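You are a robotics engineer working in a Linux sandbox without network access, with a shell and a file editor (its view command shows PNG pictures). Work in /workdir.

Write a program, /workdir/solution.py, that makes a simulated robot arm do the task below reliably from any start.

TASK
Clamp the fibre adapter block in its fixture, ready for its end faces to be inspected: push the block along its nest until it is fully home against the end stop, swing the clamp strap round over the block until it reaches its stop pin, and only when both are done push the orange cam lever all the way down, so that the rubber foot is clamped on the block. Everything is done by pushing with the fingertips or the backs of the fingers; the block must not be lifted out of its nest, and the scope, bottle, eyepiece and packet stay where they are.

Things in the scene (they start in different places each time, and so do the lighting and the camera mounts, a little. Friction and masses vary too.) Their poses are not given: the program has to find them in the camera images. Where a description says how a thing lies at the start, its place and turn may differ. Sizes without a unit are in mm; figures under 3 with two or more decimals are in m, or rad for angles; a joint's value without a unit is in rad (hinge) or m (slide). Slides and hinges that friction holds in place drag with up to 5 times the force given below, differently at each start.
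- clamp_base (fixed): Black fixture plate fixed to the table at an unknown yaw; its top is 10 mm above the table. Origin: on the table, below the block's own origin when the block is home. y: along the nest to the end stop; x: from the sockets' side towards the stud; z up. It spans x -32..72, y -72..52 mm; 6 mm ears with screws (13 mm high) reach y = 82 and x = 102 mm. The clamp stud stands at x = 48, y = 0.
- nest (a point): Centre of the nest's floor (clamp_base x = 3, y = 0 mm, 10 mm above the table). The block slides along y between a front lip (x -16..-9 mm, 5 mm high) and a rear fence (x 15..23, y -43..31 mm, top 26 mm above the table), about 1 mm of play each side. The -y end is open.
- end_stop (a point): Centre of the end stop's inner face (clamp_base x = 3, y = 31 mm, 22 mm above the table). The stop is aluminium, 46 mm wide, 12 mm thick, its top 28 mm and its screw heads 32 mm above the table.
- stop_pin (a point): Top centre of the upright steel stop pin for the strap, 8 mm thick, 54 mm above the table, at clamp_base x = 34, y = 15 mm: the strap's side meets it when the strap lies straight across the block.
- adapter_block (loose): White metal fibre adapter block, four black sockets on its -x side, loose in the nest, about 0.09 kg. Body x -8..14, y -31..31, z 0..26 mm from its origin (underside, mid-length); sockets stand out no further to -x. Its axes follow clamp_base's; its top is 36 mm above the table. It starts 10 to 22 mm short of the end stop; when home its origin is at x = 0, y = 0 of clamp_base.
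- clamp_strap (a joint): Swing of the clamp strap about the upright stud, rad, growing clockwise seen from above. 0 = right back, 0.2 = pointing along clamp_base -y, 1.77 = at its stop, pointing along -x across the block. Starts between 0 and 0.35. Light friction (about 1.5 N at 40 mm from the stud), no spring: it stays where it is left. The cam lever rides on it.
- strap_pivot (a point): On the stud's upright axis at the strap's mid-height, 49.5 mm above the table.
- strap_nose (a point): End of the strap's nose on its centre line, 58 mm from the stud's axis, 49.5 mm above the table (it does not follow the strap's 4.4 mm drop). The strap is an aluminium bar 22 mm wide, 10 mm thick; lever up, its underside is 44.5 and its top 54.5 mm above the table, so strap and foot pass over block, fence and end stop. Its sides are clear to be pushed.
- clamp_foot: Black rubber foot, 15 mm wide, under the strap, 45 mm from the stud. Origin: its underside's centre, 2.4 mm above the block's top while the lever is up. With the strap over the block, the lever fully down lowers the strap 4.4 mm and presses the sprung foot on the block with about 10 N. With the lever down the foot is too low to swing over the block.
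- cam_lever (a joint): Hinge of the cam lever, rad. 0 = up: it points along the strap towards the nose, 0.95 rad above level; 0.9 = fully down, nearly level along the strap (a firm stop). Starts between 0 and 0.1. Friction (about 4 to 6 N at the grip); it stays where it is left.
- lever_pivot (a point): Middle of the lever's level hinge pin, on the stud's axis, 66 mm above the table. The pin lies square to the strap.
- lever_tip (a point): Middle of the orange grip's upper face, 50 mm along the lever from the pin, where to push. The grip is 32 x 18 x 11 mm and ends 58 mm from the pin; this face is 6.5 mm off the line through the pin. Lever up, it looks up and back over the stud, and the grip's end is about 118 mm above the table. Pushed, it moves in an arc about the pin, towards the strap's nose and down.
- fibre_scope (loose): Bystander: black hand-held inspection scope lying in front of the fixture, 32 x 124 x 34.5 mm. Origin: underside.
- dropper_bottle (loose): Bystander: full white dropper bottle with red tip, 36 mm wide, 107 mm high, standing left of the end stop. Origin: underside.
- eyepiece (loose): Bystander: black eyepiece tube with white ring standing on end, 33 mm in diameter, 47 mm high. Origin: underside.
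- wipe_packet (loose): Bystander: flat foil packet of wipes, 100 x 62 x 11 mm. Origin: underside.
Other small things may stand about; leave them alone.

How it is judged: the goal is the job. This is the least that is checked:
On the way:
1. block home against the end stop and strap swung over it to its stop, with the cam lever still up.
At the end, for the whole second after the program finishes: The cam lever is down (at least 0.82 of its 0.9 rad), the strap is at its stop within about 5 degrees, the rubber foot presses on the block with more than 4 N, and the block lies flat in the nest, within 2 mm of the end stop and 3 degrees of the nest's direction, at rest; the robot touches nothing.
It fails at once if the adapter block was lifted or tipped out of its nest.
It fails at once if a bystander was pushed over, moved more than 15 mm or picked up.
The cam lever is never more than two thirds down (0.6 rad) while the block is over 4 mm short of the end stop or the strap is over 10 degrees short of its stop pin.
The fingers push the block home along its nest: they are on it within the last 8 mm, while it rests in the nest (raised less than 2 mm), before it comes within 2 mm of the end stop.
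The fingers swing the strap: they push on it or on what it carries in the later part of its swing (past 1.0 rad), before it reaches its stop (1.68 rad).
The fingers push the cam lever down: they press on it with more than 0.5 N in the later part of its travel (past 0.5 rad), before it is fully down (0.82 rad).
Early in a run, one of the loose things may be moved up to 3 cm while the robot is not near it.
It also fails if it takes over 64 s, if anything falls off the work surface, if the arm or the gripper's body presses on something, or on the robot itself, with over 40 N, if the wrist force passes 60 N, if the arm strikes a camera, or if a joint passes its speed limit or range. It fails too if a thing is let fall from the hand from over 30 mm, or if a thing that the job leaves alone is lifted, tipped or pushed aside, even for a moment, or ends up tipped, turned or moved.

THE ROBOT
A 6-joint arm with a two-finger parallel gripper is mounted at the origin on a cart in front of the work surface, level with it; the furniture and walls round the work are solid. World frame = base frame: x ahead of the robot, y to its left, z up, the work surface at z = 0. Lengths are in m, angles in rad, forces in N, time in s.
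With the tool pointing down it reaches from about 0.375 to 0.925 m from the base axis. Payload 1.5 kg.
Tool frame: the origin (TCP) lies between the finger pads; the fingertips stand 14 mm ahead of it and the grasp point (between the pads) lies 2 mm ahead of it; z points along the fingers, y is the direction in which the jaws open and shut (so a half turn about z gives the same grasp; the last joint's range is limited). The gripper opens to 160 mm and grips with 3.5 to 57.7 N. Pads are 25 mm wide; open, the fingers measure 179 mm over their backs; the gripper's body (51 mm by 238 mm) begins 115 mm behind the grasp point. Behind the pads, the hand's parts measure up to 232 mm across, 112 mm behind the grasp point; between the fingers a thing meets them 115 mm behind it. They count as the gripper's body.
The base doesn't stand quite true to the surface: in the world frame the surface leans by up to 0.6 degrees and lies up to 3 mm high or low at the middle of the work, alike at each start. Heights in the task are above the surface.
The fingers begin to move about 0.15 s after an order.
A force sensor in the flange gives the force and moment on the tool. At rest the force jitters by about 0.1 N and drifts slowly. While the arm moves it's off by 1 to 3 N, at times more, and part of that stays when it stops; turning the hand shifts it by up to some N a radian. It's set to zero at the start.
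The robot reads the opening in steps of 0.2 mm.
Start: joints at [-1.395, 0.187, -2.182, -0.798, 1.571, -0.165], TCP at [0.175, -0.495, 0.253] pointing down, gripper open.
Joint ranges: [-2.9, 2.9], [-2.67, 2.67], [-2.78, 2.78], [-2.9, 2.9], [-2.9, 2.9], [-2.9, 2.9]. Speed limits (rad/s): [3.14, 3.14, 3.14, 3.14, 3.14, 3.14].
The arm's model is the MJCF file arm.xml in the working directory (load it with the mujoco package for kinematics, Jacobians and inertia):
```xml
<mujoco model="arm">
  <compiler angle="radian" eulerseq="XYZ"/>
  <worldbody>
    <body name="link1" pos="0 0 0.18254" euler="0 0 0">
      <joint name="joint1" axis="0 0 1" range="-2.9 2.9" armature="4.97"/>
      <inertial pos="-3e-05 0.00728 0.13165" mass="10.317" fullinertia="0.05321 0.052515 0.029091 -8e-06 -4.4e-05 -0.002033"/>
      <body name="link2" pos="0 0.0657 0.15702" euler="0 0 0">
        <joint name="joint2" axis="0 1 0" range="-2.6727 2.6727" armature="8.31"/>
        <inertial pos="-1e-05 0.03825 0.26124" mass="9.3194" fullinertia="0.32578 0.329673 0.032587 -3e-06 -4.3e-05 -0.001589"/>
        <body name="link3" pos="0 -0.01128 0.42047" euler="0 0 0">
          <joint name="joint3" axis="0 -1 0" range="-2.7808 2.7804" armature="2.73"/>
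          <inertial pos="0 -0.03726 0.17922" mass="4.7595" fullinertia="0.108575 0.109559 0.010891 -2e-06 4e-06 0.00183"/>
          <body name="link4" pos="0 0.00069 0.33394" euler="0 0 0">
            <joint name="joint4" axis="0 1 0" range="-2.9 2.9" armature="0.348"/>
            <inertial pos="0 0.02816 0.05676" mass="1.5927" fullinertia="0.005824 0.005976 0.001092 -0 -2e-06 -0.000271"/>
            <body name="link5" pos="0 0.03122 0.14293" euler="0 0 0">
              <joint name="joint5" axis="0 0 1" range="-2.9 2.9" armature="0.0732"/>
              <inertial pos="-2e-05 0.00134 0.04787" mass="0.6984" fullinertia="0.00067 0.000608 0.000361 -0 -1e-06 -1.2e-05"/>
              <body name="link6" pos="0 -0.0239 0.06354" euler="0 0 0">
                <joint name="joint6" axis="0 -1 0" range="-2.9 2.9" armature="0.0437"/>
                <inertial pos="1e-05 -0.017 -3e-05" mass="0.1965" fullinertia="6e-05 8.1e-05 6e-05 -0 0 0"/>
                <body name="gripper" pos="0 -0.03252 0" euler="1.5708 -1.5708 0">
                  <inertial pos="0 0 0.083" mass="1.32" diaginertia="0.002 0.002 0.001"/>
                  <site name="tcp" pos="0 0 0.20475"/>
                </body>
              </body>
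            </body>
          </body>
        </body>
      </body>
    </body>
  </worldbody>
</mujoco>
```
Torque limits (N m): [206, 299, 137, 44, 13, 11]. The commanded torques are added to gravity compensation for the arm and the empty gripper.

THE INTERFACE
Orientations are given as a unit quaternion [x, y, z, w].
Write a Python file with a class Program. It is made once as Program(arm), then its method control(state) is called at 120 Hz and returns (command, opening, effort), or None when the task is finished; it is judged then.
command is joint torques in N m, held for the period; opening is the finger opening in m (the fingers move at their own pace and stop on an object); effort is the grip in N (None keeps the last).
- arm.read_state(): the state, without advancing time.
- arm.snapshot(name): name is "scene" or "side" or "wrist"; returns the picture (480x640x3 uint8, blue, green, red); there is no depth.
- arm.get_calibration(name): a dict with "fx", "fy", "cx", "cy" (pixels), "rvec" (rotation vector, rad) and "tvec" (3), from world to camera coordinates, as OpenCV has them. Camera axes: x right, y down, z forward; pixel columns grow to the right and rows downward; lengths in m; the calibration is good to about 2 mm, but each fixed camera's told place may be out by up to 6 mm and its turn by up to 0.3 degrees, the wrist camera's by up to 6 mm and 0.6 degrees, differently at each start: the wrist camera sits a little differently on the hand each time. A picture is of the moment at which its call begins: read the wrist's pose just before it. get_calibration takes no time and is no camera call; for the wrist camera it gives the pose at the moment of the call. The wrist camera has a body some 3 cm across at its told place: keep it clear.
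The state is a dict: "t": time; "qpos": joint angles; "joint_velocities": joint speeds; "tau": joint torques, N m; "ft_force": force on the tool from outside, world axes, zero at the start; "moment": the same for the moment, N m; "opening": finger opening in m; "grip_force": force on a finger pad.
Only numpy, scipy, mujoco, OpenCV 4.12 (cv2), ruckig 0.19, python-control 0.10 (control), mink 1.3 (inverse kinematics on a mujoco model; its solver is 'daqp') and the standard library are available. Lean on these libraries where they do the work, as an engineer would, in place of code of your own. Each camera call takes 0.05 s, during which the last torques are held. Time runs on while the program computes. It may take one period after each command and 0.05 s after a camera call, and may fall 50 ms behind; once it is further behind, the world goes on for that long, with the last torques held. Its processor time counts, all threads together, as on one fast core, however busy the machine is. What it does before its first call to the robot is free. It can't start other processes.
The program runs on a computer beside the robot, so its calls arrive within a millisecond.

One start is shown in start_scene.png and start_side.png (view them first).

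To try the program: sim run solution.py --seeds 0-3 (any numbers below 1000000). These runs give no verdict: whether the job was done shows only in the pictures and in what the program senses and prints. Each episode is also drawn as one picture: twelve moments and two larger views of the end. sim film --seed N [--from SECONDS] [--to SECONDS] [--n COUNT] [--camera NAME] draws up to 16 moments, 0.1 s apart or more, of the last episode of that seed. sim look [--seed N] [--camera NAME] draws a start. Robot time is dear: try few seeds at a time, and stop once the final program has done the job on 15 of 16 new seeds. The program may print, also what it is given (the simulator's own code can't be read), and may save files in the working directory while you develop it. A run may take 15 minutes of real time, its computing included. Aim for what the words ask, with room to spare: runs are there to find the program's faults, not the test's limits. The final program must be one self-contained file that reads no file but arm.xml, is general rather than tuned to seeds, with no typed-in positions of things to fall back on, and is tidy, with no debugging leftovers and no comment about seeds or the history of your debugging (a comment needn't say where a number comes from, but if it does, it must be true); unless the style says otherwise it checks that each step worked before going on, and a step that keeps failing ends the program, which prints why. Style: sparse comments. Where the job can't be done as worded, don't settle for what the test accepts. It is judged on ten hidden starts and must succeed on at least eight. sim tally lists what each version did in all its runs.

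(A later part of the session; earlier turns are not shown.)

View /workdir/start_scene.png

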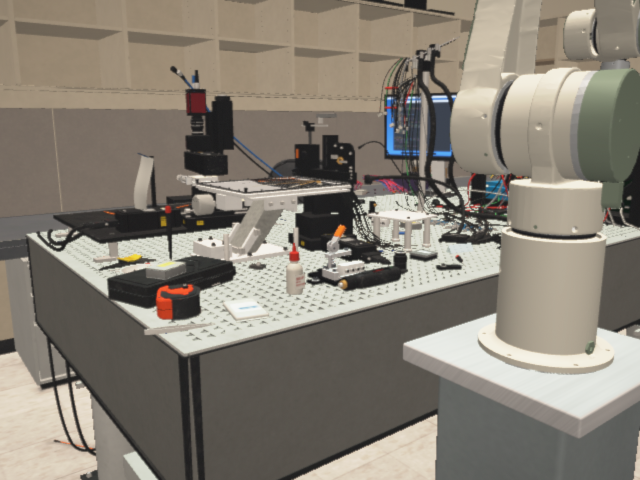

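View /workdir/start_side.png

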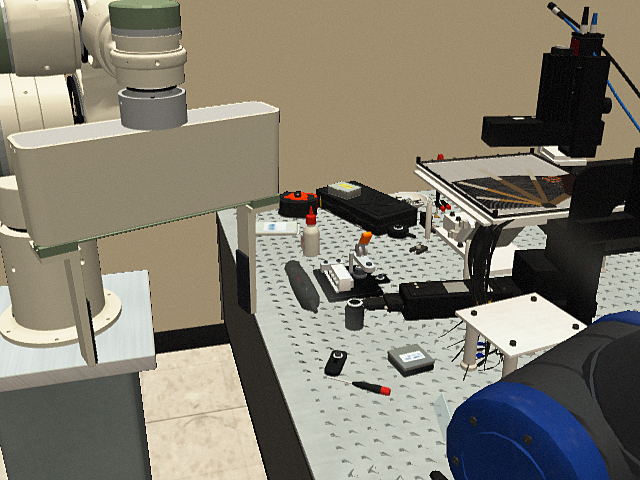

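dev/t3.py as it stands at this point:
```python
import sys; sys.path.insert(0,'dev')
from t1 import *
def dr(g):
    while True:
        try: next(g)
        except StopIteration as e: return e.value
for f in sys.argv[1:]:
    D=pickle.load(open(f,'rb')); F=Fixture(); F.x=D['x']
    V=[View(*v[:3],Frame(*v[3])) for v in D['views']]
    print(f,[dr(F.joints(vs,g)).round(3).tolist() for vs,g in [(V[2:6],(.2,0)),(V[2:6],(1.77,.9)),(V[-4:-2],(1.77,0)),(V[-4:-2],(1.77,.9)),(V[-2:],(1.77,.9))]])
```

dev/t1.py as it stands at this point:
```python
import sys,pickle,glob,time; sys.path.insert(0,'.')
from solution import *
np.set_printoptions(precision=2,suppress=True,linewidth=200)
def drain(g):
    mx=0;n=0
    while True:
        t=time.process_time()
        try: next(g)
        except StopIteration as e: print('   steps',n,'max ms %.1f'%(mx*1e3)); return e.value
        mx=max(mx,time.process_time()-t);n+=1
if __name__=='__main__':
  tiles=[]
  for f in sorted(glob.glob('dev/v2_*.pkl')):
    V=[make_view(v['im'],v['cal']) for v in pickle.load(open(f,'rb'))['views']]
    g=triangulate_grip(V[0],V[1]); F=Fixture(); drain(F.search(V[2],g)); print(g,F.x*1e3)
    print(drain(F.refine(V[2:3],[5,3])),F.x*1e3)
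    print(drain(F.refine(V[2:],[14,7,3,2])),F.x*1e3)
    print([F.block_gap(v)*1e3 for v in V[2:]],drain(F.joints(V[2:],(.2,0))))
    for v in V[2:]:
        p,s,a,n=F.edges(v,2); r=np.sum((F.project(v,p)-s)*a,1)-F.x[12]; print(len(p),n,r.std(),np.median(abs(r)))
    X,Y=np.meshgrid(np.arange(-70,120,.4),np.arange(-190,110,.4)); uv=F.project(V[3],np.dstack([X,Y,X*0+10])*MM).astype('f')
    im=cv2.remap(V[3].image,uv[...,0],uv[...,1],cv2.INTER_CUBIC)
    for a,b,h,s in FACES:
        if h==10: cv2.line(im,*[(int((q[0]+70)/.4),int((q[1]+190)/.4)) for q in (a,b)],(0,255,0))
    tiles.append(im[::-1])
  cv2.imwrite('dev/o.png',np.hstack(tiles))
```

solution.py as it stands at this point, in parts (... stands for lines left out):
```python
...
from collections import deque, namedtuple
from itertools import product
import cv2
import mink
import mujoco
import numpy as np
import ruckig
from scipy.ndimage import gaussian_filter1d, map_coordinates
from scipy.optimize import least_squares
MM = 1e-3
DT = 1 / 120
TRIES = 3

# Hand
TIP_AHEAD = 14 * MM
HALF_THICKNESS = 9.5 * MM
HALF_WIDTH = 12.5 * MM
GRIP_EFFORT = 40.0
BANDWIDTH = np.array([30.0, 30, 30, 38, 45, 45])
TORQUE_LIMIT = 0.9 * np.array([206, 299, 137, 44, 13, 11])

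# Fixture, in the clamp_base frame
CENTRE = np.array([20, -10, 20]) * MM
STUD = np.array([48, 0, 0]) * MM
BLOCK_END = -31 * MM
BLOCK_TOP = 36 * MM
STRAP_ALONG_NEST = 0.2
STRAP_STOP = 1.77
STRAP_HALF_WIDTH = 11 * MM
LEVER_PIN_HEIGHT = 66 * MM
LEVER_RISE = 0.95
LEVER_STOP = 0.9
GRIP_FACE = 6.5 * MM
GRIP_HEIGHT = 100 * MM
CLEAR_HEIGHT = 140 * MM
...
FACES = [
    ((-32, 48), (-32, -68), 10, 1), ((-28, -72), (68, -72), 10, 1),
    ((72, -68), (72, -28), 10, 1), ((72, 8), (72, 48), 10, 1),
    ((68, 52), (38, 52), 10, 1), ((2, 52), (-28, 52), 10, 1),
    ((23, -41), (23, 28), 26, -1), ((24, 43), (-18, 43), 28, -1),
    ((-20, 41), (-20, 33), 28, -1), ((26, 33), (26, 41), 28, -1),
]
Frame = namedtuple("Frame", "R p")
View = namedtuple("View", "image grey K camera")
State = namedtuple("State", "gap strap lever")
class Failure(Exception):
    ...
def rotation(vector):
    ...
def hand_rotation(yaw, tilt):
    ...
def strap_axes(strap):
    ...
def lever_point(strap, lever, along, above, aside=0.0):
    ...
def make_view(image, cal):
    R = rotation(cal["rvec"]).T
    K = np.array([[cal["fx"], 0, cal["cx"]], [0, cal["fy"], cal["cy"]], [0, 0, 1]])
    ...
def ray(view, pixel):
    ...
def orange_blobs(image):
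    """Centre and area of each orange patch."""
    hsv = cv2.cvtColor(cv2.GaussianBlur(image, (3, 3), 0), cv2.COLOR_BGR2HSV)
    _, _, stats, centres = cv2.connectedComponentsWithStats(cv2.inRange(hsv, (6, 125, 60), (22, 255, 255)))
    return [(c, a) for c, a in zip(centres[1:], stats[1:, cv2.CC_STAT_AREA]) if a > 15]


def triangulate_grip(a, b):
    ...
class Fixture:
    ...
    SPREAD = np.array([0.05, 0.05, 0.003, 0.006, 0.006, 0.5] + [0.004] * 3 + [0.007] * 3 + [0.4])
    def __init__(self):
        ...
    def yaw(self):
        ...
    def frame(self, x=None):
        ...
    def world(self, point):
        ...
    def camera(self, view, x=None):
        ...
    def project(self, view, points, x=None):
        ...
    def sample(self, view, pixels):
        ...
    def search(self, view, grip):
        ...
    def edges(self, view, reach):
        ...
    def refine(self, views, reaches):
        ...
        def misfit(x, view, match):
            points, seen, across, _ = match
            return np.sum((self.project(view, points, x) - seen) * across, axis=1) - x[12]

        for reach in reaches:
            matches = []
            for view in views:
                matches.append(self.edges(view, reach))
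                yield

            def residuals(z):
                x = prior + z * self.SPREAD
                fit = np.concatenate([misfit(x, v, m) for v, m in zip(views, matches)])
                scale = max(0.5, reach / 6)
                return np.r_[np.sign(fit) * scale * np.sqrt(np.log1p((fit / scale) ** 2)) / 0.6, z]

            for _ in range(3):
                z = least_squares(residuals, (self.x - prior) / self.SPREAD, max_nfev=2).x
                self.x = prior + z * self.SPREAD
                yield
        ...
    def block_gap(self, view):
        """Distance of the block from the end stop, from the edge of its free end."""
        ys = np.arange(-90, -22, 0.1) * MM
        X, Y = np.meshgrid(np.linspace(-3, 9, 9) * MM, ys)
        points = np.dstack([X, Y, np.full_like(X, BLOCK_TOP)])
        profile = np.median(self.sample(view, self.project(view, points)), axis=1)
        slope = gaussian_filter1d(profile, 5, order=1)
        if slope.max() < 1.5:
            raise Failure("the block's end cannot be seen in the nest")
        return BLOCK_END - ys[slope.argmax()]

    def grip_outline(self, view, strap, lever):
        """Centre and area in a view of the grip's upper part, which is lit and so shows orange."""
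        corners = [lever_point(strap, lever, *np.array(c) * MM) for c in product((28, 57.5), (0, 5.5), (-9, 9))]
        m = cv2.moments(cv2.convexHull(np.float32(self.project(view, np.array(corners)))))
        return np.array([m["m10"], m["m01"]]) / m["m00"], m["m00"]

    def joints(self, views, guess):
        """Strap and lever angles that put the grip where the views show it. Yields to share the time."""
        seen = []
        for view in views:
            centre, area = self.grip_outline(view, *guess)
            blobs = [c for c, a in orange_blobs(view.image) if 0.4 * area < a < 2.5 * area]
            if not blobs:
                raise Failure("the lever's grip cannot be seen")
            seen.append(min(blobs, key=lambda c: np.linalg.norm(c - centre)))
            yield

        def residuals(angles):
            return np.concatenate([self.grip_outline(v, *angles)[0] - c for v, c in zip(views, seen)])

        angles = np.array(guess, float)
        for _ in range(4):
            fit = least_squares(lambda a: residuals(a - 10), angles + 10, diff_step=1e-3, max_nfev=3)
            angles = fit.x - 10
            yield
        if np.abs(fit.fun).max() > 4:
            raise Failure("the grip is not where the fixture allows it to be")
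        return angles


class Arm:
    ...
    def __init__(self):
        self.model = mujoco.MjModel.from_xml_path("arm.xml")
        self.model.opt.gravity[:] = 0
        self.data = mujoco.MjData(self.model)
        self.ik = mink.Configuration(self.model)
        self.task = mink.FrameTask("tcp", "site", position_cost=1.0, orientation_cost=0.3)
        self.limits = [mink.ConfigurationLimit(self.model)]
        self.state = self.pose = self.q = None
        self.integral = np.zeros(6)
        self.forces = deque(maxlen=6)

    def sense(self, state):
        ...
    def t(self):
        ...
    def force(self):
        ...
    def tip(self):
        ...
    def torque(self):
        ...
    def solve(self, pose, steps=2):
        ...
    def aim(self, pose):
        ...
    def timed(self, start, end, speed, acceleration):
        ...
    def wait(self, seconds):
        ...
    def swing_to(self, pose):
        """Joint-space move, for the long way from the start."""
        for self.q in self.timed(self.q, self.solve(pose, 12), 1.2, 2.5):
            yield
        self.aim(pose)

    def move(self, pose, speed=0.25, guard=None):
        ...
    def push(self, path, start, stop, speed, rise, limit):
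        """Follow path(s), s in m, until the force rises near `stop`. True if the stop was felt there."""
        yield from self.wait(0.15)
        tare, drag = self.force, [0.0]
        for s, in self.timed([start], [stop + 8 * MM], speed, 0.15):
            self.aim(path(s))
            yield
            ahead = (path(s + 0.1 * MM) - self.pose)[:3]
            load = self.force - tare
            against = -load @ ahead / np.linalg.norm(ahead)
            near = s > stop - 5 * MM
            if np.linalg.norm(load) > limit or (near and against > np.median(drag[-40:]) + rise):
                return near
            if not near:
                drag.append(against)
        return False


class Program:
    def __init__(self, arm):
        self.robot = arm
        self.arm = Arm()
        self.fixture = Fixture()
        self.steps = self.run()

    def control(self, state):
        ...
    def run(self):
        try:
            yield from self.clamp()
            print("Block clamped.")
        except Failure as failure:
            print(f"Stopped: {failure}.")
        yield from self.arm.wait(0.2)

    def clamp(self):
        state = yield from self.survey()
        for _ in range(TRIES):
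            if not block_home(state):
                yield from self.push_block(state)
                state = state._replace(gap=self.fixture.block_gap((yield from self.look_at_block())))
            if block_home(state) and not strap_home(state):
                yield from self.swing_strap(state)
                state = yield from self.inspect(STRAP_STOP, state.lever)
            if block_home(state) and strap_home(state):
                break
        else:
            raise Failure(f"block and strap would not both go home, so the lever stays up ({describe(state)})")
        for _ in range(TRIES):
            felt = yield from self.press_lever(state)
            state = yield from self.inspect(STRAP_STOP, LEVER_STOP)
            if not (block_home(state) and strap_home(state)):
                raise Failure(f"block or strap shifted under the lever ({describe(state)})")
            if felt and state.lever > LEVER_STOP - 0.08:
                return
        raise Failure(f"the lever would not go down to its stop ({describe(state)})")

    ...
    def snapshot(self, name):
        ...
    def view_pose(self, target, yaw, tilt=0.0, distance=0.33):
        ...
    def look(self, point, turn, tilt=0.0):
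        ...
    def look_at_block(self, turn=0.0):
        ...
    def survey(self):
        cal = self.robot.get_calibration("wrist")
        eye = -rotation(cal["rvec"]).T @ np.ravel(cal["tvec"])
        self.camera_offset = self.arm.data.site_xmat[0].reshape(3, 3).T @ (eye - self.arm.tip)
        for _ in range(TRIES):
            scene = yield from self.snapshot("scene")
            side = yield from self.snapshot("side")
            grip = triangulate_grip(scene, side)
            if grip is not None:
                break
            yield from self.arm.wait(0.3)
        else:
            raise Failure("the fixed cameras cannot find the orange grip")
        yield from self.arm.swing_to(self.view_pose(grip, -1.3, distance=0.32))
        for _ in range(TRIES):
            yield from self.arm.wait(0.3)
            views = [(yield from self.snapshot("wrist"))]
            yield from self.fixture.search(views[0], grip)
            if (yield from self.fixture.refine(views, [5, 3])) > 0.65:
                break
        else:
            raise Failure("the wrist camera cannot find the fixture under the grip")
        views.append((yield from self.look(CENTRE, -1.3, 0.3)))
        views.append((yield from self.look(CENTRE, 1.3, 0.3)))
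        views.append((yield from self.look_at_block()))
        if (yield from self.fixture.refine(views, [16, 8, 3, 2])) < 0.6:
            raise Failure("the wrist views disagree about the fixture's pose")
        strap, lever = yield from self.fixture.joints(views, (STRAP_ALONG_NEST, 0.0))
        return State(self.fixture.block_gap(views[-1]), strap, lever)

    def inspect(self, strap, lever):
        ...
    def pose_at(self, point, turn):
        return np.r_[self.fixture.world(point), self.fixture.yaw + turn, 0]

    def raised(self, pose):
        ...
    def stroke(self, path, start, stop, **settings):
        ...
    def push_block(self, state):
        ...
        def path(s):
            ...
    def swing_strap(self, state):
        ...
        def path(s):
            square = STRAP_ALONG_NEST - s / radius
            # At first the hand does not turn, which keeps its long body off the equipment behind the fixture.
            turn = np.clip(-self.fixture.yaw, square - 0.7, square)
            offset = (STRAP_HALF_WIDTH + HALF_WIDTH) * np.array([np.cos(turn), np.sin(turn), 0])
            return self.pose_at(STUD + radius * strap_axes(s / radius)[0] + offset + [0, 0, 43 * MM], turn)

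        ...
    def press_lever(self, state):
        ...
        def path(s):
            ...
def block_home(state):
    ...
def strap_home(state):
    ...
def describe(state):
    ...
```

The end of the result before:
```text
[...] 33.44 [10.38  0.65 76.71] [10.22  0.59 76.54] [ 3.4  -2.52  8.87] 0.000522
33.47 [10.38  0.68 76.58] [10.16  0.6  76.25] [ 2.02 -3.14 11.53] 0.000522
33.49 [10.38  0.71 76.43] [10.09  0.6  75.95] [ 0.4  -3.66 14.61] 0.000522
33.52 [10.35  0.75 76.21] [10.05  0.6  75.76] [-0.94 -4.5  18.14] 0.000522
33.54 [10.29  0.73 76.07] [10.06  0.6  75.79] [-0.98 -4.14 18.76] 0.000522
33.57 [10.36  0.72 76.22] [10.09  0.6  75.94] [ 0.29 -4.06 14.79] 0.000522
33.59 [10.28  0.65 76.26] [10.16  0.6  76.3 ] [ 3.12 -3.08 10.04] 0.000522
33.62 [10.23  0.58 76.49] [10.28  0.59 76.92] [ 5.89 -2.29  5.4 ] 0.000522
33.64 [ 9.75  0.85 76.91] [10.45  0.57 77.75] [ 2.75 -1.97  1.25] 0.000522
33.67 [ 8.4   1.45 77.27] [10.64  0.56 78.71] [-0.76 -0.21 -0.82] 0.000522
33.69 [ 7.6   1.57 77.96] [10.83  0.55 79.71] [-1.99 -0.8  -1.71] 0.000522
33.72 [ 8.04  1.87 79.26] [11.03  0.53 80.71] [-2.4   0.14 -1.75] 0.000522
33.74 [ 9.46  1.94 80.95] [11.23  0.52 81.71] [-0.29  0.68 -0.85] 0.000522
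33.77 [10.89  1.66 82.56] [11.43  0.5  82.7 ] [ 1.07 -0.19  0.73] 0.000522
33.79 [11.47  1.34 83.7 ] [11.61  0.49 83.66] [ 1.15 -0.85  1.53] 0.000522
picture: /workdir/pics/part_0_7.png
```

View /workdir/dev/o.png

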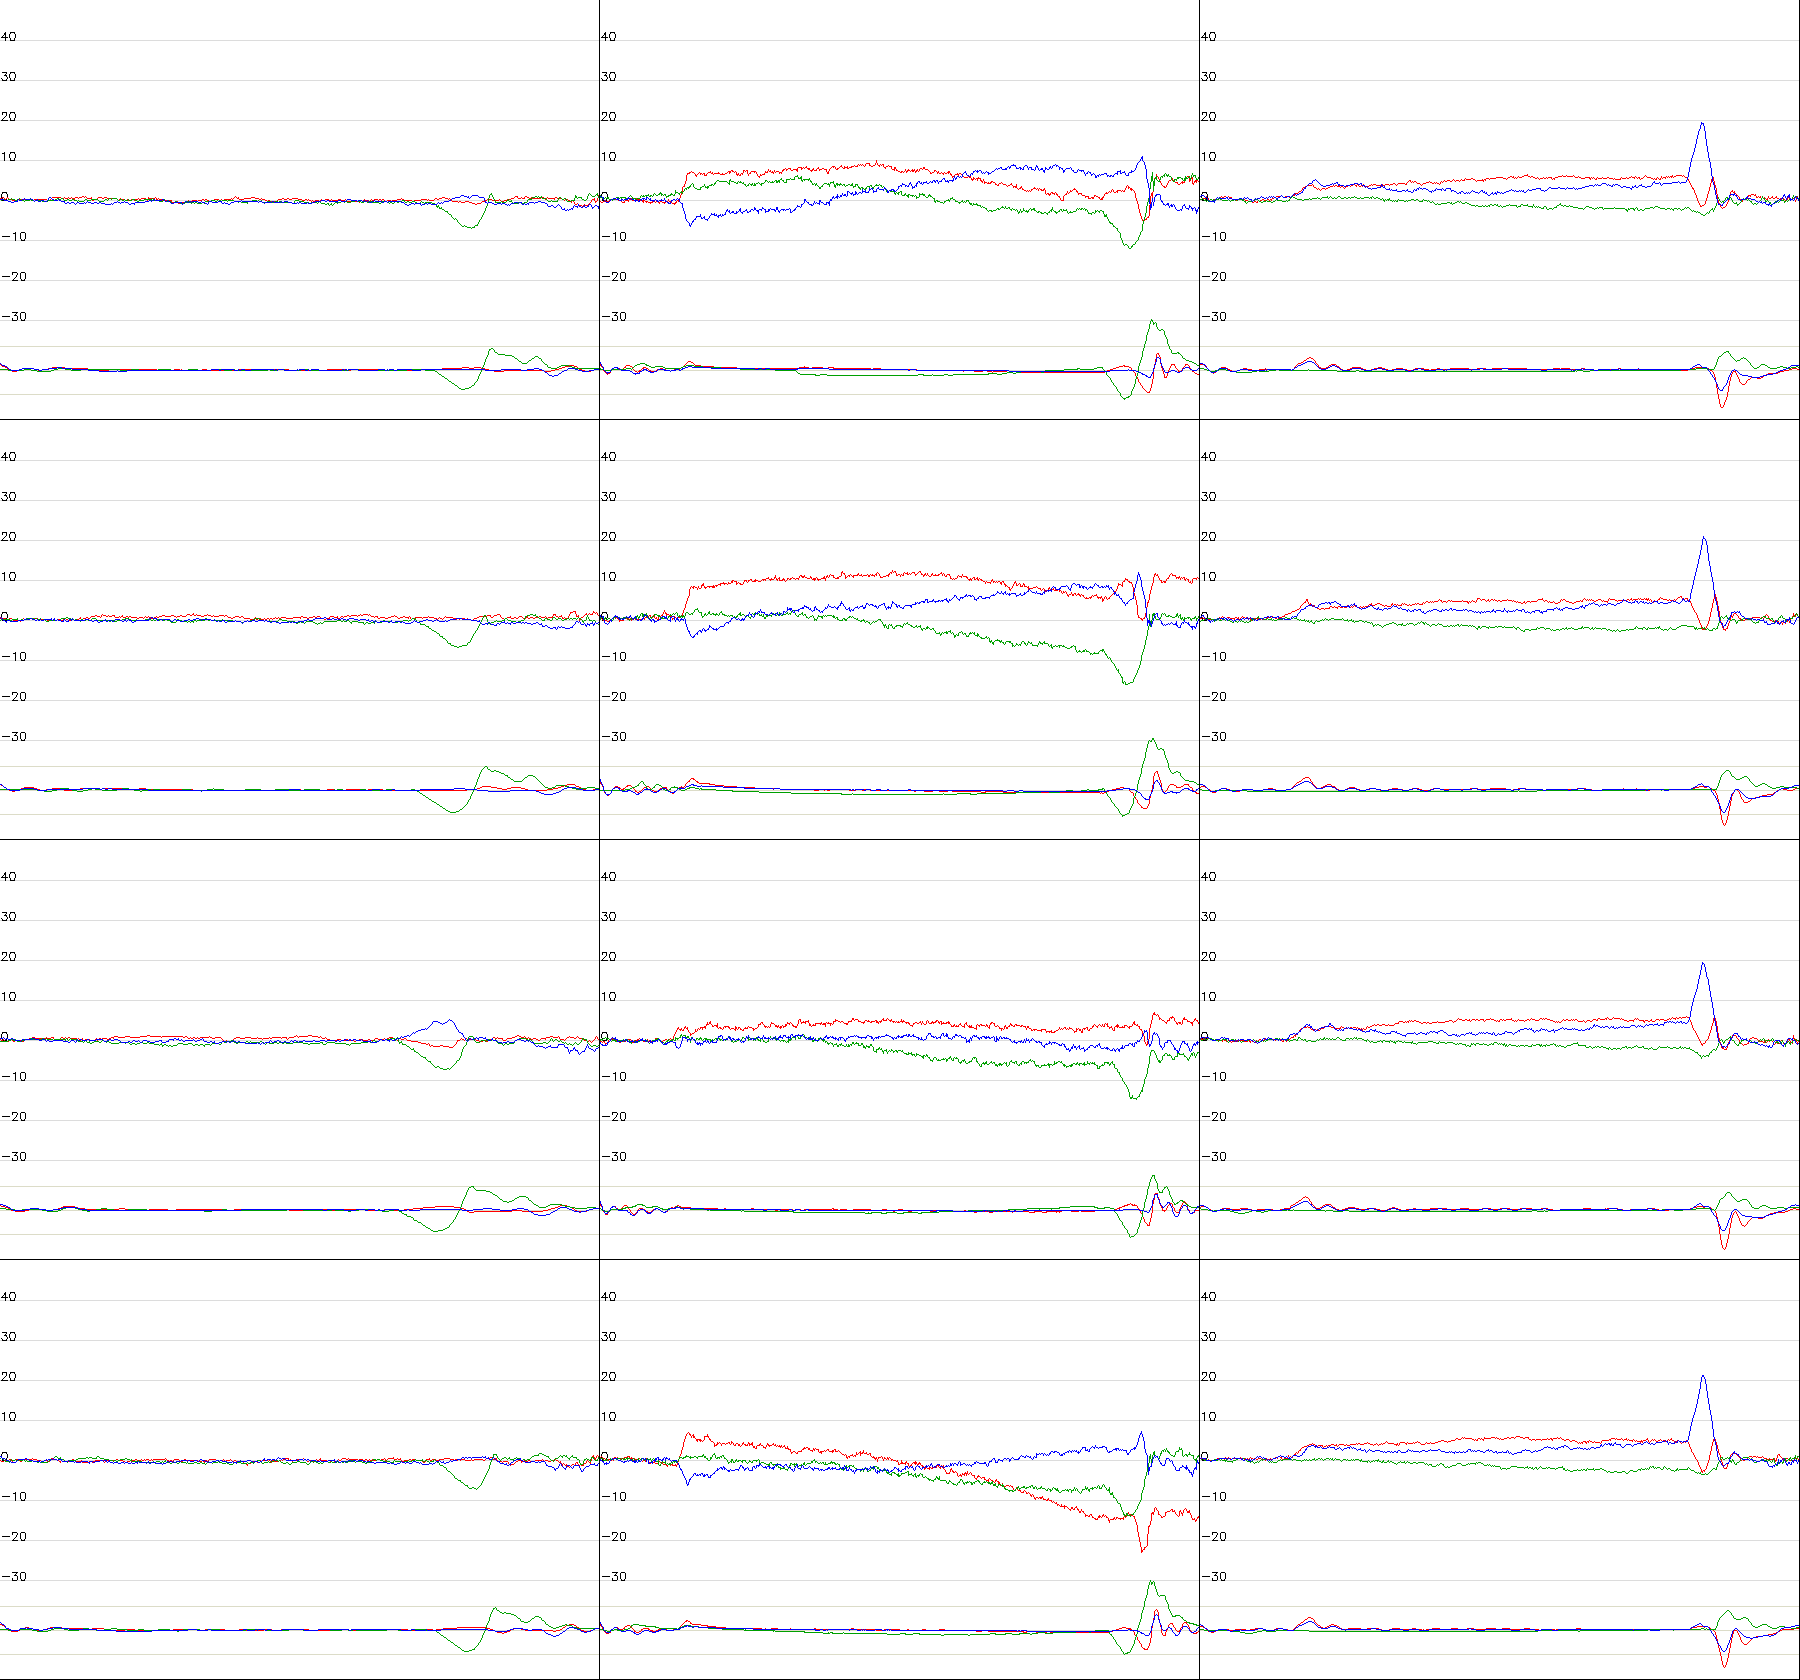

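```bash
cd /workdir; (sed 's/rise=10.0/rise=30.0/' solution.py; cat dev/tail.py; cat <<'E'
_Q=Program
class Program(_Q):
    def push_block(s,st):
        yield from s.stroke(lambda u:s.pose_at(np.array([8*MM,-68*MM,10*MM-u]),0),-10*MM,0,speed=.006,rise=12.,limit=25.)
        yield from super().push_block(st)
E
) > dev/probe.py; sim run dev/probe.py --seeds 7; python - <<'E'
import pickle,numpy as np,glob,os
np.set_printoptions(precision=2,suppress=True,linewidth=200)
D=pickle.load(open(max(glob.glob('dev/r_*'),key=os.path.getmtime),'rb'));L=np.array(D['log']);R=D['R']
for k in (0,3):
  t0,t1=D['pushes'][k]
  S=L[(L[:,0]>=t0)&(L[:,0]<t1+.05)];F=(S[:,7:10]-S[12:18,7:10].mean(0))@R
  P=(S[:,1:4]-D['x'][:3])@R*1e3
  for i in range(len(S)-48,len(S),4): print('%.2f'%S[i,0],P[i],F[i])
  print()
E
```

```text
seed 7: ran (44.32 s)
  peaks (forces smoothed over 0.04 s; joint_speed as a share of its limit): {'wrist_N': 43.38, 'joint_speed': 0.56}
  printed:
    survey 8.3 [ 484.72  154.77    1.1     3.19   -2.54 -163.68    3.48   -1.84    0.87    3.54   -4.42    3.97  119.66] gap 11.5 mm, strap 0.02 rad, lever 0.08 rad
     push 10.8-12.5 True tip-nominal [0.07 0.06 1.92] F [-7.85 -2.59 15.42] Fmax 17.5
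     push 16.1-18.2 True tip-nominal [ 0.2  -0.51  0.  ] F [-1.8  -6.67  3.84] Fmax 7.9
     before strap gap -0.1 mm, strap 0.02 rad, lever 0.08 rad
     push 23.2-29.4 True tip-nominal [-1.16  1.35  0.01] F [  4.18 -12.98   0.71] Fmax 13.7
     inspect 33.4 0.20 1.769 0.088
     push 34.8-39.0 True tip-nominal [0.44 0.4  0.08] F [-11.44  -6.59  42.14] Fmax 44.2
     inspect 42.8 0.30 1.758 0.877
    Block clamped.
    dev/r_484_154.pkl cpu ms [0.   2.07 8.39]
seed 7 drawn, picture: /workdir/pics/film_16_7.png
1 run
12.13 [  8.01 -67.96  13.53] [ 0.18 -0.44  0.13]
12.17 [  8.04 -67.94  13.37] [ 0.43 -0.54 -0.02]
12.20 [  8.05 -67.93  13.18] [ 0.45 -0.57 -0.1 ]
12.23 [  7.99 -67.95  12.92] [ 0.55 -0.41 -0.2 ]
12.27 [  7.94 -67.97  12.69] [ 0.62 -0.49 -0.32]
12.30 [  7.95 -67.96  12.49] [ 0.5  -0.47 -0.02]
12.33 [  8.03 -67.95  12.33] [ 0.65 -0.39  0.03]
12.37 [  8.03 -67.94  12.12] [ 0.04 -0.41  0.09]
12.40 [  8.05 -67.94  11.99] [-2.56 -0.96  4.72]
12.43 [  8.05 -67.95  11.98] [-3.81 -1.45  6.96]
12.47 [  8.06 -67.94  11.94] [-6.77 -2.14 12.95]
12.50 [  8.07 -67.94  11.92] [-9.3  -2.66 18.62]

38.63 [10.67  0.58 78.13] [ 6.16 -1.92  4.52]
38.67 [10.52  0.6  77.71] [ 6.39 -1.51  4.74]
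38.70 [10.41  0.62 77.34] [ 6.18 -1.63  4.9 ]
38.73 [10.37  0.63 76.99] [ 6.43 -2.06  4.93]
38.77 [10.35  0.67 76.69] [ 4.42 -2.32  9.68]
38.80 [10.35  0.71 76.5 ] [ 2.66 -3.1  13.51]
38.83 [10.34  0.75 76.27] [ 0.32 -3.34 18.03]
38.87 [10.34  0.81 75.98] [-2.37 -4.31 23.16]
38.90 [10.32  0.86 75.71] [-4.91 -4.92 28.2 ]
38.93 [10.31  0.93 75.41] [-7.48 -5.62 33.8 ]
38.97 [10.31  0.99 75.1 ] [-10.84  -6.59  39.81]
39.00 [10.29  1.01 74.88] [-12.71  -6.95  45.85]
```

```bash
cd /workdir; python - <<'E'
s=open('solution.py').read()
def rep(a,b):
    global s
    assert s.count(a)==1,a; s=s.replace(a,b)
rep("GRIP_EFFORT = 40.0\n","TOUCH_OFFSET = 2 * MM  # the fingertips meet the fixture this much above its fitted height\nGRIP_EFFORT = 40.0\n")
rep("np.r_[self.fixture.world(point), self.fixture.yaw + turn, 0]","np.r_[self.fixture.world(point) + [0, 0, TOUCH_OFFSET], self.fixture.yaw + turn, 0]")
rep("[0, 0, 43 * MM]","[0, 0, 42 * MM]")
rep('''        m = cv2.moments(cv2.convexHull(np.float32(self.project(view, np.array(corners)))))
        return np.array([m["m10"], m["m01"]]) / m["m00"], m["m00"]
''','''        pixels = self.project(view, np.array(corners))
        return pixels.mean(axis=0), cv2.contourArea(cv2.convexHull(np.float32(pixels)))
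''')
rep('''            fit = least_squares(lambda a: residuals(a - 10), angles + 10, diff_step=1e-3, max_nfev=3)
            angles = fit.x - 10
''','''            fit = least_squares(residuals, angles, max_nfev=3)
            angles = fit.x
''')
rep('''        for self.q in self.timed(self.q, self.solve(pose, 12), 1.2, 2.5):
            yield
''','''        for q in self.timed(self.q, self.solve(pose, 12), 1.2, 2.5):
            self.q = q
            yield
''')
rep('''            yield from self.clamp()
            print("Block clamped.")
''','''            state = yield from self.clamp()
            print(f"Block clamped ({describe(state)}).")
''')
rep('''LEVER_STOP - 0.08:
                return
''','''LEVER_STOP - 0.08:
                return state
''')
rep("slope.max() < 1.5","slope.max() < 1.0")
rep("self.state = self.pose = self.q = None","self.state = self.pose = self.q = self.last = None")
rep("        self.steps = self.run()\n","        self.camera_offset = None\n        self.steps = self.run()\n")
rep('''"""Follow path(s), s in m, until the force rises near `stop`. True if the stop was felt there."""''','''"""Follow path(s), s in m, until the force rises above the recent drag near `stop`. True if it did."""''')
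open('solution.py','w').write(s)
E
python dev/t3.py dev/r_*.pkl
cat > dev/t4.py <<'E'
import sys; sys.path.insert(0,'dev')
from t1 import *
def dr(g):
    while True:
        try: next(g)
        except StopIteration as e: return e.value
def costs(a,b):
    o=[]
    for (ua, area_a), (ub, area_b) in product(orange_blobs(a.image), orange_blobs(b.image)):
        da, db = ray(a, ua), ray(b, ub)
        ta, tb = np.linalg.lstsq(np.c_[da, -db], b.camera.p - a.camera.p, rcond=None)[0]
        pa, pb = a.camera.p + ta * da, b.camera.p + tb * db;p = (pa + pb) / 2
        areas = np.array([area_a * (ta / a.K[0, 0]) ** 2, area_b * (tb / b.K[0, 0]) ** 2])
        if .375<np.hypot(*p[:2])<.925: o.append((round(np.linalg.norm([*(pa - pb) / 0.012, (p[2] - GRIP_HEIGHT) / 0.008, *np.log(areas / 450e-6) / 0.5]),1).item(),p.round(3).tolist(),(areas*1e6).round().tolist()))
    return sorted(o)[:2]
for f in sorted(glob.glob('dev/start_*')):
    D=pickle.load(open(f,'rb')); print(costs(*[make_view(D[n][1],D[n][0]) for n in ('scene','side')]))
rng=np.random.default_rng(0)
for f in sorted(glob.glob('dev/r_*')):
    D=pickle.load(open(f,'rb')); V=[View(*v[:3],Frame(*v[3])) for v in D['views']]; print(costs(*V[:2]))
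    for gain,off in [(1,0),(.5,0),(1.5,0),(1,.018)]:
        W=[]
        for v in V:
            im=np.uint8(np.clip(v.image*float(gain)+rng.normal(0,4,v.image.shape),0,255)); W.append(v._replace(image=im,grey=cv2.GaussianBlur(cv2.cvtColor(im,cv2.COLOR_BGR2GRAY).astype('f'),(0,0),.6)))
        try:
            g=triangulate_grip(*W[:2]); ok=g is not None; g=(g if ok else triangulate_grip(*V[:2]))+[off*.7,-off*.7,0]; F=Fixture(); dr(F.search(W[2],g)); a=dr(F.refine(W[2:3],[5,3])); b=dr(F.refine(W[2:6],[16,8,3,2]))
            print('   ',gain,off,ok,'%.2f %.2f'%(a,b),(F.x-D['x'])[[0,1,2,5]]*1e3,'%.1f %.1f'%(F.block_gap(W[5])*1e3,F.block_gap(W[-1])*1e3),dr(F.joints(W[-4:-2],(1.77,0))),dr(F.joints(W[-2:],(1.77,.9))))
        except Failure as e: print('   ',gain,off,e)
E
OMP_NUM_THREADS=1 python dev/t4.py
```

```text
dev/r_484_154.pkl [[0.015, 0.083], [0.015, 0.083], [1.774, 0.093], [1.774, 0.093], [1.759, 0.879]]
dev/r_491_127.pkl [[0.231, 0.122], [0.231, 0.122], [1.771, 0.118], [1.771, 0.118], [1.757, 0.871]]
dev/r_504_88.pkl [[0.061, 0.118], [0.061, 0.118], [1.773, 0.113], [1.773, 0.113], [1.757, 0.875]]
dev/r_507_83.pkl [[0.202, 0.106], [0.202, 0.106], [1.77, 0.105], [1.77, 0.105], [1.756, 0.882]]
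dev/r_508_53.pkl [[0.265, 0.089], [0.265, 0.089], [1.769, 0.09], [1.769, 0.09], [1.756, 0.88]]
[(0.6, [0.552, 0.049, 0.1], [602.0, 436.0]), (4.1, [0.456, 0.122, 0.13], [490.0, 637.0])]
[(0.6, [0.551, 0.069, 0.103], [411.0, 452.0]), (3.6, [0.46, 0.133, 0.128], [340.0, 414.0])]
[(1.0, [0.535, -0.01, 0.103], [566.0, 412.0]), (5.6, [0.446, 0.069, 0.141], [463.0, 439.0])]
[(0.9, [0.547, 0.122, 0.102], [404.0, 445.0]), (3.0, [0.464, 0.175, 0.122], [340.0, 549.0])]
[(0.8, [0.526, 0.121, 0.104], [365.0, 467.0]), (3.2, [0.442, 0.174, 0.121], [308.0, 194.0])]
    1 0 True 1.00 0.89 [-0.   -0.    0.01  0.34] 11.6 0.3 [1.78 0.09] [1.76 0.88]
    0.5 0 True 1.00 0.89 [ 0.    0.    0.04 -0.24] 11.5 0.3 [1.77 0.09] [1.76 0.88]
    1.5 0 the lever's grip cannot be seen
    1 0.018 True 1.00 0.89 [ 0.   -0.    0.02  0.35] 11.5 0.3 [1.77 0.09] [1.76 0.88]
[(0.8, [0.532, 0.1, 0.106], [530.0, 428.0]), (3.6, [0.451, 0.158, 0.128], [446.0, 279.0])]
    1 0 True 1.00 0.91 [-0.01 -0.   -0.01  0.05] 17.6 0.3 [1.77 0.12] [1.76 0.87]
    0.5 0 True 1.00 0.91 [ 0.01 -0.   -0.03 -0.32] 17.6 0.3 [1.77 0.12] [1.76 0.87]
    1.5 0 the lever's grip cannot be seen
    1 0.018 True 1.00 0.91 [ 0.    0.   -0.01 -0.05] 17.6 0.3 [1.77 0.12] [1.76 0.88]
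[(0.6, [0.552, 0.049, 0.1], [602.0, 436.0]), (4.1, [0.457, 0.122, 0.13], [491.0, 657.0])]
    1 0 True 0.99 0.88 [-0.   -0.01 -0.02  0.35] 12.9 0.2 [1.77 0.11] [1.76 0.88]
    0.5 0 True 0.99 0.89 [-0.01 -0.    0.07  0.01] 12.9 0.1 [1.77 0.11] [1.76 0.88]
    1.5 0 True 0.99 0.88 [ 0.01  0.   -0.02  0.  ] 13.1 0.3 [1.77 0.11] [1.76 0.88]
    1 0.018 True 0.99 0.89 [-0.01 -0.01  0.01  0.55] 12.9 0.2 [1.77 0.11] [1.76 0.88]
[(1.1, [0.552, 0.043, 0.107], [537.0, 451.0]), (4.9, [0.454, 0.116, 0.137], [438.0, 785.0])]
    1 0 True 1.00 0.89 [ 0.01  0.01  0.   -0.7 ] 18.2 0.3 [1.77 0.11] [1.76 0.88]
    0.5 0 True 1.00 0.89 [ 0.01  0.01  0.06 -0.97] 18.2 0.3 [1.77 0.11] [1.76 0.88]
    1.5 0 the lever's grip cannot be seen
    1 0.018 True 1.00 0.89 [-0.    0.01  0.03 -0.34] 18.2 0.3 [1.77 0.1 ] [1.76 0.88]
[(1.1, [0.557, 0.029, 0.109], [511.0, 422.0]), (5.5, [0.454, 0.111, 0.143], [409.0, 398.0])]
    1 0 True 0.99 0.89 [-0.   -0.    0.01  0.35] 14.7 0.3 [1.77 0.09] [1.76 0.88]
    0.5 0 True 0.99 0.89 [ 0.01 -0.01 -0.03  0.5 ] 14.7 0.4 [1.77 0.09] [1.76 0.88]
    1.5 0 the lever's grip cannot be seen
    1 0.018 True 0.99 0.89 [-0.   -0.   -0.02  0.28] 14.7 0.3 [1.77 0.09] [1.75 0.88]
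```

```bash
cd /workdir; sed -i 's/(6, 125, 60), (22, 255, 255)/(7, 125, 60), (29, 255, 255)/' solution.py; OMP_NUM_THREADS=1 python dev/t4.py | cut -c1-150; sim run solution.py --seeds 100-107
```

```text
[(0.6, [0.552, 0.049, 0.1], [602.0, 436.0]), (5.4, [0.607, 0.278, 0.12], [204.0, 187.0])]
[(0.6, [0.551, 0.069, 0.103], [411.0, 452.0]), (5.2, [0.64, 0.406, 0.067], [404.0, 168.0])]
[(1.0, [0.535, -0.01, 0.103], [566.0, 412.0]), (6.0, [0.651, 0.412, 0.066], [456.0, 159.0])]
[(0.9, [0.547, 0.122, 0.102], [404.0, 445.0]), (4.2, [0.466, 0.173, 0.122], [342.0, 96.0])]
[(0.8, [0.526, 0.121, 0.104], [365.0, 467.0]), (3.8, [0.493, 0.143, 0.111], [342.0, 78.0])]
    1 0 True 1.00 0.89 [-0.   -0.    0.01  0.34] 11.6 0.3 [1.78 0.09] [1.76 0.88]
    0.5 0 True 1.00 0.89 [ 0.    0.    0.04 -0.24] 11.5 0.3 [1.77 0.09] [1.76 0.88]
    1.5 0 True 0.99 0.87 [ 0.    0.02 -0.02  0.18] 11.8 0.4 [1.77 0.09] [1.76 0.93]
    1 0.018 True 1.00 0.89 [-0.   -0.01  0.01  0.38] 11.5 0.2 [1.77 0.09] [1.76 0.88]
[(0.8, [0.532, 0.1, 0.106], [530.0, 428.0]), (9.7, [0.598, 0.275, 0.094], [171.0, 548.0])]
    1 0 True 0.33 0.91 [-0.01 -0.   -0.    0.19] 17.6 0.2 [1.77 0.12] [1.76 0.88]
    0.5 0 True 1.00 0.91 [ 0.01 -0.   -0.03 -0.32] 17.6 0.3 [1.77 0.12] [1.76 0.88]
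    1.5 0 True 0.39 0.89 [ 0.03  0.02  0.08 -1.02] 17.8 0.3 [1.77 0.11] [1.76 0.93]
    1 0.018 True 1.00 0.91 [ 0.01  0.   -0.01 -0.12] 17.6 0.3 [1.77 0.12] [1.76 0.88]
[(0.6, [0.552, 0.049, 0.1], [602.0, 436.0]), (5.4, [0.607, 0.278, 0.12], [204.0, 187.0])]
    1 0 True 0.99 0.88 [-0.   -0.01 -0.02  0.35] 12.9 0.2 [1.77 0.11] [1.76 0.88]
    0.5 0 True 0.99 0.89 [-0.01 -0.    0.07  0.01] 12.9 0.1 [1.77 0.11] [1.76 0.88]
    1.5 0 True 0.99 0.88 [ 0.01  0.   -0.02  0.  ] 13.1 0.3 [1.77 0.11] [1.76 0.88]
    1 0.018 True 0.99 0.89 [-0.01 -0.01  0.01  0.55] 12.9 0.2 [1.77 0.11] [1.76 0.88]
[(1.1, [0.552, 0.043, 0.107], [537.0, 451.0]), (5.0, [0.466, 0.109, 0.138], [448.0, 297.0])]
    1 0 True 1.00 0.89 [ 0.01  0.01  0.   -0.7 ] 18.2 0.3 [1.77 0.11] [1.76 0.88]
    0.5 0 True 1.00 0.89 [ 0.01  0.01  0.06 -0.97] 18.2 0.3 [1.77 0.11] [1.76 0.88]
    1.5 0 True 0.99 0.87 [ 0.01  0.01  0.07 -0.35] 18.4 0.5 [1.77 0.1 ] [1.76 0.88]
    1 0.018 True 1.00 0.89 [-0.    0.01  0.03 -0.34] 18.2 0.3 [1.77 0.1 ] [1.76 0.88]
[(1.1, [0.557, 0.029, 0.109], [511.0, 422.0]), (11.7, [0.652, 0.247, 0.083], [202.0, 582.0])]
    1 0 True 0.99 0.89 [-0.   -0.    0.01  0.35] 14.7 0.3 [1.77 0.09] [1.76 0.88]
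    0.5 0 True 0.99 0.89 [ 0.01 -0.01 -0.03  0.5 ] 14.7 0.4 [1.77 0.09] [1.76 0.88]
    1.5 0 True 0.99 0.88 [-0.01  0.01  0.1   0.18] 14.8 0.5 [1.77 0.09] [1.76 0.88]
    1 0.018 True 0.99 0.89 [-0.   -0.   -0.02  0.28] 14.7 0.3 [1.77 0.09] [1.75 0.88]
seed 100: ran (38.19 s)
  peaks (forces smoothed over 0.04 s; joint_speed as a share of its limit): {'wrist_N': 21.01, 'joint_speed': 0.55}
  printed:
    Block clamped (gap 0.2 mm, strap 1.76 rad, lever 0.87 rad).
seed 101: ran (37.89 s)
  peaks (forces smoothed over 0.04 s; joint_speed as a share of its limit): {'wrist_N': 20.22, 'joint_speed': 0.54}
  printed:
    Block clamped (gap 0.3 mm, strap 1.76 rad, lever 0.88 rad).
seed 102: ran (38.71 s)
  peaks (forces smoothed over 0.04 s; joint_speed as a share of its limit): {'wrist_N': 20.35, 'joint_speed': 0.54}
  printed:
    Block clamped (gap 0.3 mm, strap 1.76 rad, lever 0.87 rad).
seed 103: ran (39.94 s)
  peaks (forces smoothed over 0.04 s; joint_speed as a share of its limit): {'wrist_N': 20.33, 'joint_speed': 0.55}
  printed:
    Block clamped (gap 0.1 mm, strap 1.76 rad, lever 0.88 rad).
seed 104: ran (38.04 s)
  peaks (forces smoothed over 0.04 s; joint_speed as a share of its limit): {'wrist_N': 19.24, 'joint_speed': 0.54}
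  printed:
    Block clamped (gap 0.3 mm, strap 1.75 rad, lever 0.86 rad).
seed 105: ran (39.98 s)
  peaks (forces smoothed over 0.04 s; joint_speed as a share of its limit): {'wrist_N': 21.01, 'joint_speed': 0.54}
  printed:
    Block clamped (gap 0.2 mm, strap 1.76 rad, lever 0.88 rad).
seed 106: ran (39.98 s)
  peaks (forces smoothed over 0.04 s; joint_speed as a share of its limit): {'wrist_N': 21.6, 'joint_speed': 0.54}
  printed:
    Block clamped (gap 0.3 mm, strap 1.76 rad, lever 0.87 rad).
seed 107: ran (39.02 s)
  peaks (forces smoothed over 0.04 s; joint_speed as a share of its limit): {'wrist_N': 20.14, 'joint_speed': 0.55}
  printed:
    Block clamped (gap 0.1 mm, strap 1.76 rad, lever 0.88 rad).
seed 100 drawn, picture: /workdir/pics/film_24_100.png
seed 101 drawn, picture: /workdir/pics/film_24_101.png
seed 102 drawn, picture: /workdir/pics/film_24_102.png
seed 103 drawn, picture: /workdir/pics/film_24_103.png
seed 104 drawn, picture: /workdir/pics/film_24_104.png
seed 105 drawn, picture: /workdir/pics/film_24_105.png
seed 106 drawn, picture: /workdir/pics/film_24_106.png
seed 107 drawn, picture: /workdir/pics/film_24_107.png
8 run
```

```bash
cd /workdir; cat > dev/t5.py <<'E'
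import sys; sys.path.insert(0,'dev')
from t1 import *
def dr(g):
    while True:
        try: next(g)
        except StopIteration as e: return e.value
rng=np.random.default_rng(1)
sets=[]
for f in sorted(glob.glob('dev/r_*')):
    sets.append([View(*v[:3],Frame(*v[3])) for v in pickle.load(open(f,'rb'))['views'][:3]])
for f in sorted(glob.glob('dev/v2_*')):
    sets.append([make_view(v['im'],v['cal']) for v in pickle.load(open(f,'rb'))['views'][:3]])
for V in sets:
    g=triangulate_grip(*V[:2]); E=[];A=[];B=[]
    for i in range(15):
        F=Fixture(); dr(F.search(V[2],g+np.r_[rng.uniform(-.012,.012,2),0])); x0=F.x.copy()
        A.append(dr(F.refine(V[2:3],[5,3]))); F.x=x0.copy(); B.append(dr(F.refine(V[2:3],[10,6,3,2]))); E.append((x0-F.x)[[0,1,5]]*1e3)
    print(np.min(E,0),np.max(E,0),'%.2f %.2f'%(min(A),min(B)))
E
OMP_NUM_THREADS=1 python dev/t5.py
```

```text
[-2.01  0.66  0.4 ] [-0.25  2.42  0.6 ] 0.49 1.00
[ -1.03   1.31 -24.41] [  0.71   3.18 -24.21] 0.11 1.00
[-1.5   0.14 17.93] [ 0.14  1.97 18.25] 0.99 1.00
[-2.46 -0.13 14.23] [-0.92  1.8  14.41] 0.58 1.00
[ -1.87   0.25 -32.67] [-0.03  3.12 19.76] 0.49 0.99
[-1.38 -0.21 18.37] [ 0.84  1.77 18.47] 0.97 0.98
[-1.29  0.2   2.55] [0.61 2.05 2.67] 0.48 1.00
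[ -1.59   0.55 -12.63] [  0.3    2.25 -12.44] 0.49 0.99
[ -0.78   0.97 -16.26] [  1.34   2.97 -16.08] 0.45 1.00
```

```bash
cd /workdir; python - <<'E'
s=open('solution.py').read()
def rep(a,b):
    global s
    assert s.count(a)==1,a; s=s.replace(a,b)
rep('''            def residuals(z):
                x = prior + z * self.SPREAD
''','''            def residuals(step):
                x = self.x + step * self.SPREAD
''')
rep("/ 0.6, z]","/ 0.6, (x - prior) / self.SPREAD]")
rep('''                z = least_squares(residuals, (self.x - prior) / self.SPREAD, max_nfev=2).x
                self.x = prior + z * self.SPREAD
''','''                self.x = self.x + least_squares(residuals, np.zeros(13), max_nfev=2).x * self.SPREAD
''')
rep("[5, 3]","[10, 6, 3, 2]")
rep("[16, 8, 3, 2]","[18, 12, 6, 3, 2]")
open('solution.py','w').write(s)
E
OMP_NUM_THREADS=1 python dev/t5.py
cat > dev/t6.py <<'E'
import sys; sys.path.insert(0,'dev')
from t1 import *
def dr(g):
    while True:
        try: next(g)
        except StopIteration as e: return e.value
rng=np.random.default_rng(1)
for f in sorted(glob.glob('dev/r_*')):
    D=pickle.load(open(f,'rb')); V=[View(*v[:3],Frame(*v[3])) for v in D['views']]; x=D['x']; out=[]
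    for i in range(25):
        t=rng.choice([-1,1],3)*.005; r=rng.choice([-1,1],3)*.009; gain=rng.uniform(.5,1.5); W=[]
        for v in V[2:]:
            R=v.camera.R@rotation(x[9:12]); p=v.camera.p+v.camera.R@x[6:9]
            im=np.uint8(np.clip(v.image*gain+rng.normal(0,4,v.image.shape),0,255))
            W.append(View(im,cv2.GaussianBlur(cv2.cvtColor(im,cv2.COLOR_BGR2GRAY).astype('f'),(0,0),.6),v.K,Frame(R@rotation(r),p+R@t)))
        g=triangulate_grip(*V[:2])+np.r_[rng.uniform(-.008,.008,2),0]; F=Fixture(); dr(F.search(W[0],g))
        a=dr(F.refine(W[:1],[10,6,3,2])); b=dr(F.refine(W[:4],[18,12,6,3,2]))
        out.append([a,b,*(F.x-x)[[0,1,2,5]]*1e3,F.block_gap(W[-1])*1e3,*dr(F.joints(W[-2:],(1.77,.9)))])
    print(np.min(out,0),np.max(out,0))
E
OMP_NUM_THREADS=1 python dev/t6.py
```

View /workdir/pics/film_24_104.png

```text
[-2.01  0.66  0.4 ] [-0.25  2.42  0.6 ] 0.49 1.00
[ -1.06   1.31 -24.41] [  0.71   3.2  -24.22] 0.11 1.00
[-1.5   0.14 17.93] [ 0.14  1.96 18.25] 0.99 1.00
[-2.46 -0.13 14.23] [-0.92  1.8  14.41] 0.59 1.00
[ -1.87   0.25 -32.67] [-0.03  3.12 19.76] 0.49 0.99
[-1.38 -0.21 18.37] [ 0.84  1.77 18.47] 0.97 0.98
[-1.29  0.2   2.55] [0.61 2.05 2.67] 0.48 1.00
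[ -1.59   0.55 -12.63] [  0.3    2.25 -12.44] 0.49 0.99
[ -0.78   0.97 -16.26] [  1.34   2.97 -16.08] 0.45 1.00
[ 1.    0.87 -0.03 -0.08 -0.11 -5.87  0.2   1.76  0.87] [1.   0.9  0.07 0.1  0.17 4.52 0.4  1.77 0.91]
[ 0.99  0.89 -0.09 -0.1  -0.15 -3.73  0.2   1.75  0.87] [1.   0.91 0.06 0.05 0.14 6.16 0.4  1.77 0.9 ]
[ 1.    0.88 -0.03 -0.08 -0.11 -3.25  0.2   1.76  0.86] [1.   0.89 0.04 0.06 0.04 3.62 0.4  1.76 0.89]
[ 1.    0.89 -0.05 -0.1  -0.16 -3.26  0.2   1.75  0.88] [1.   0.9  0.04 0.05 0.08 6.27 0.5  1.76 0.89]
[ 0.99  0.88 -0.06 -0.09 -0.2  -5.37  0.2   1.75  0.87] [0.99 0.9  0.05 0.08 0.08 5.06 0.5  1.76 0.89]
```

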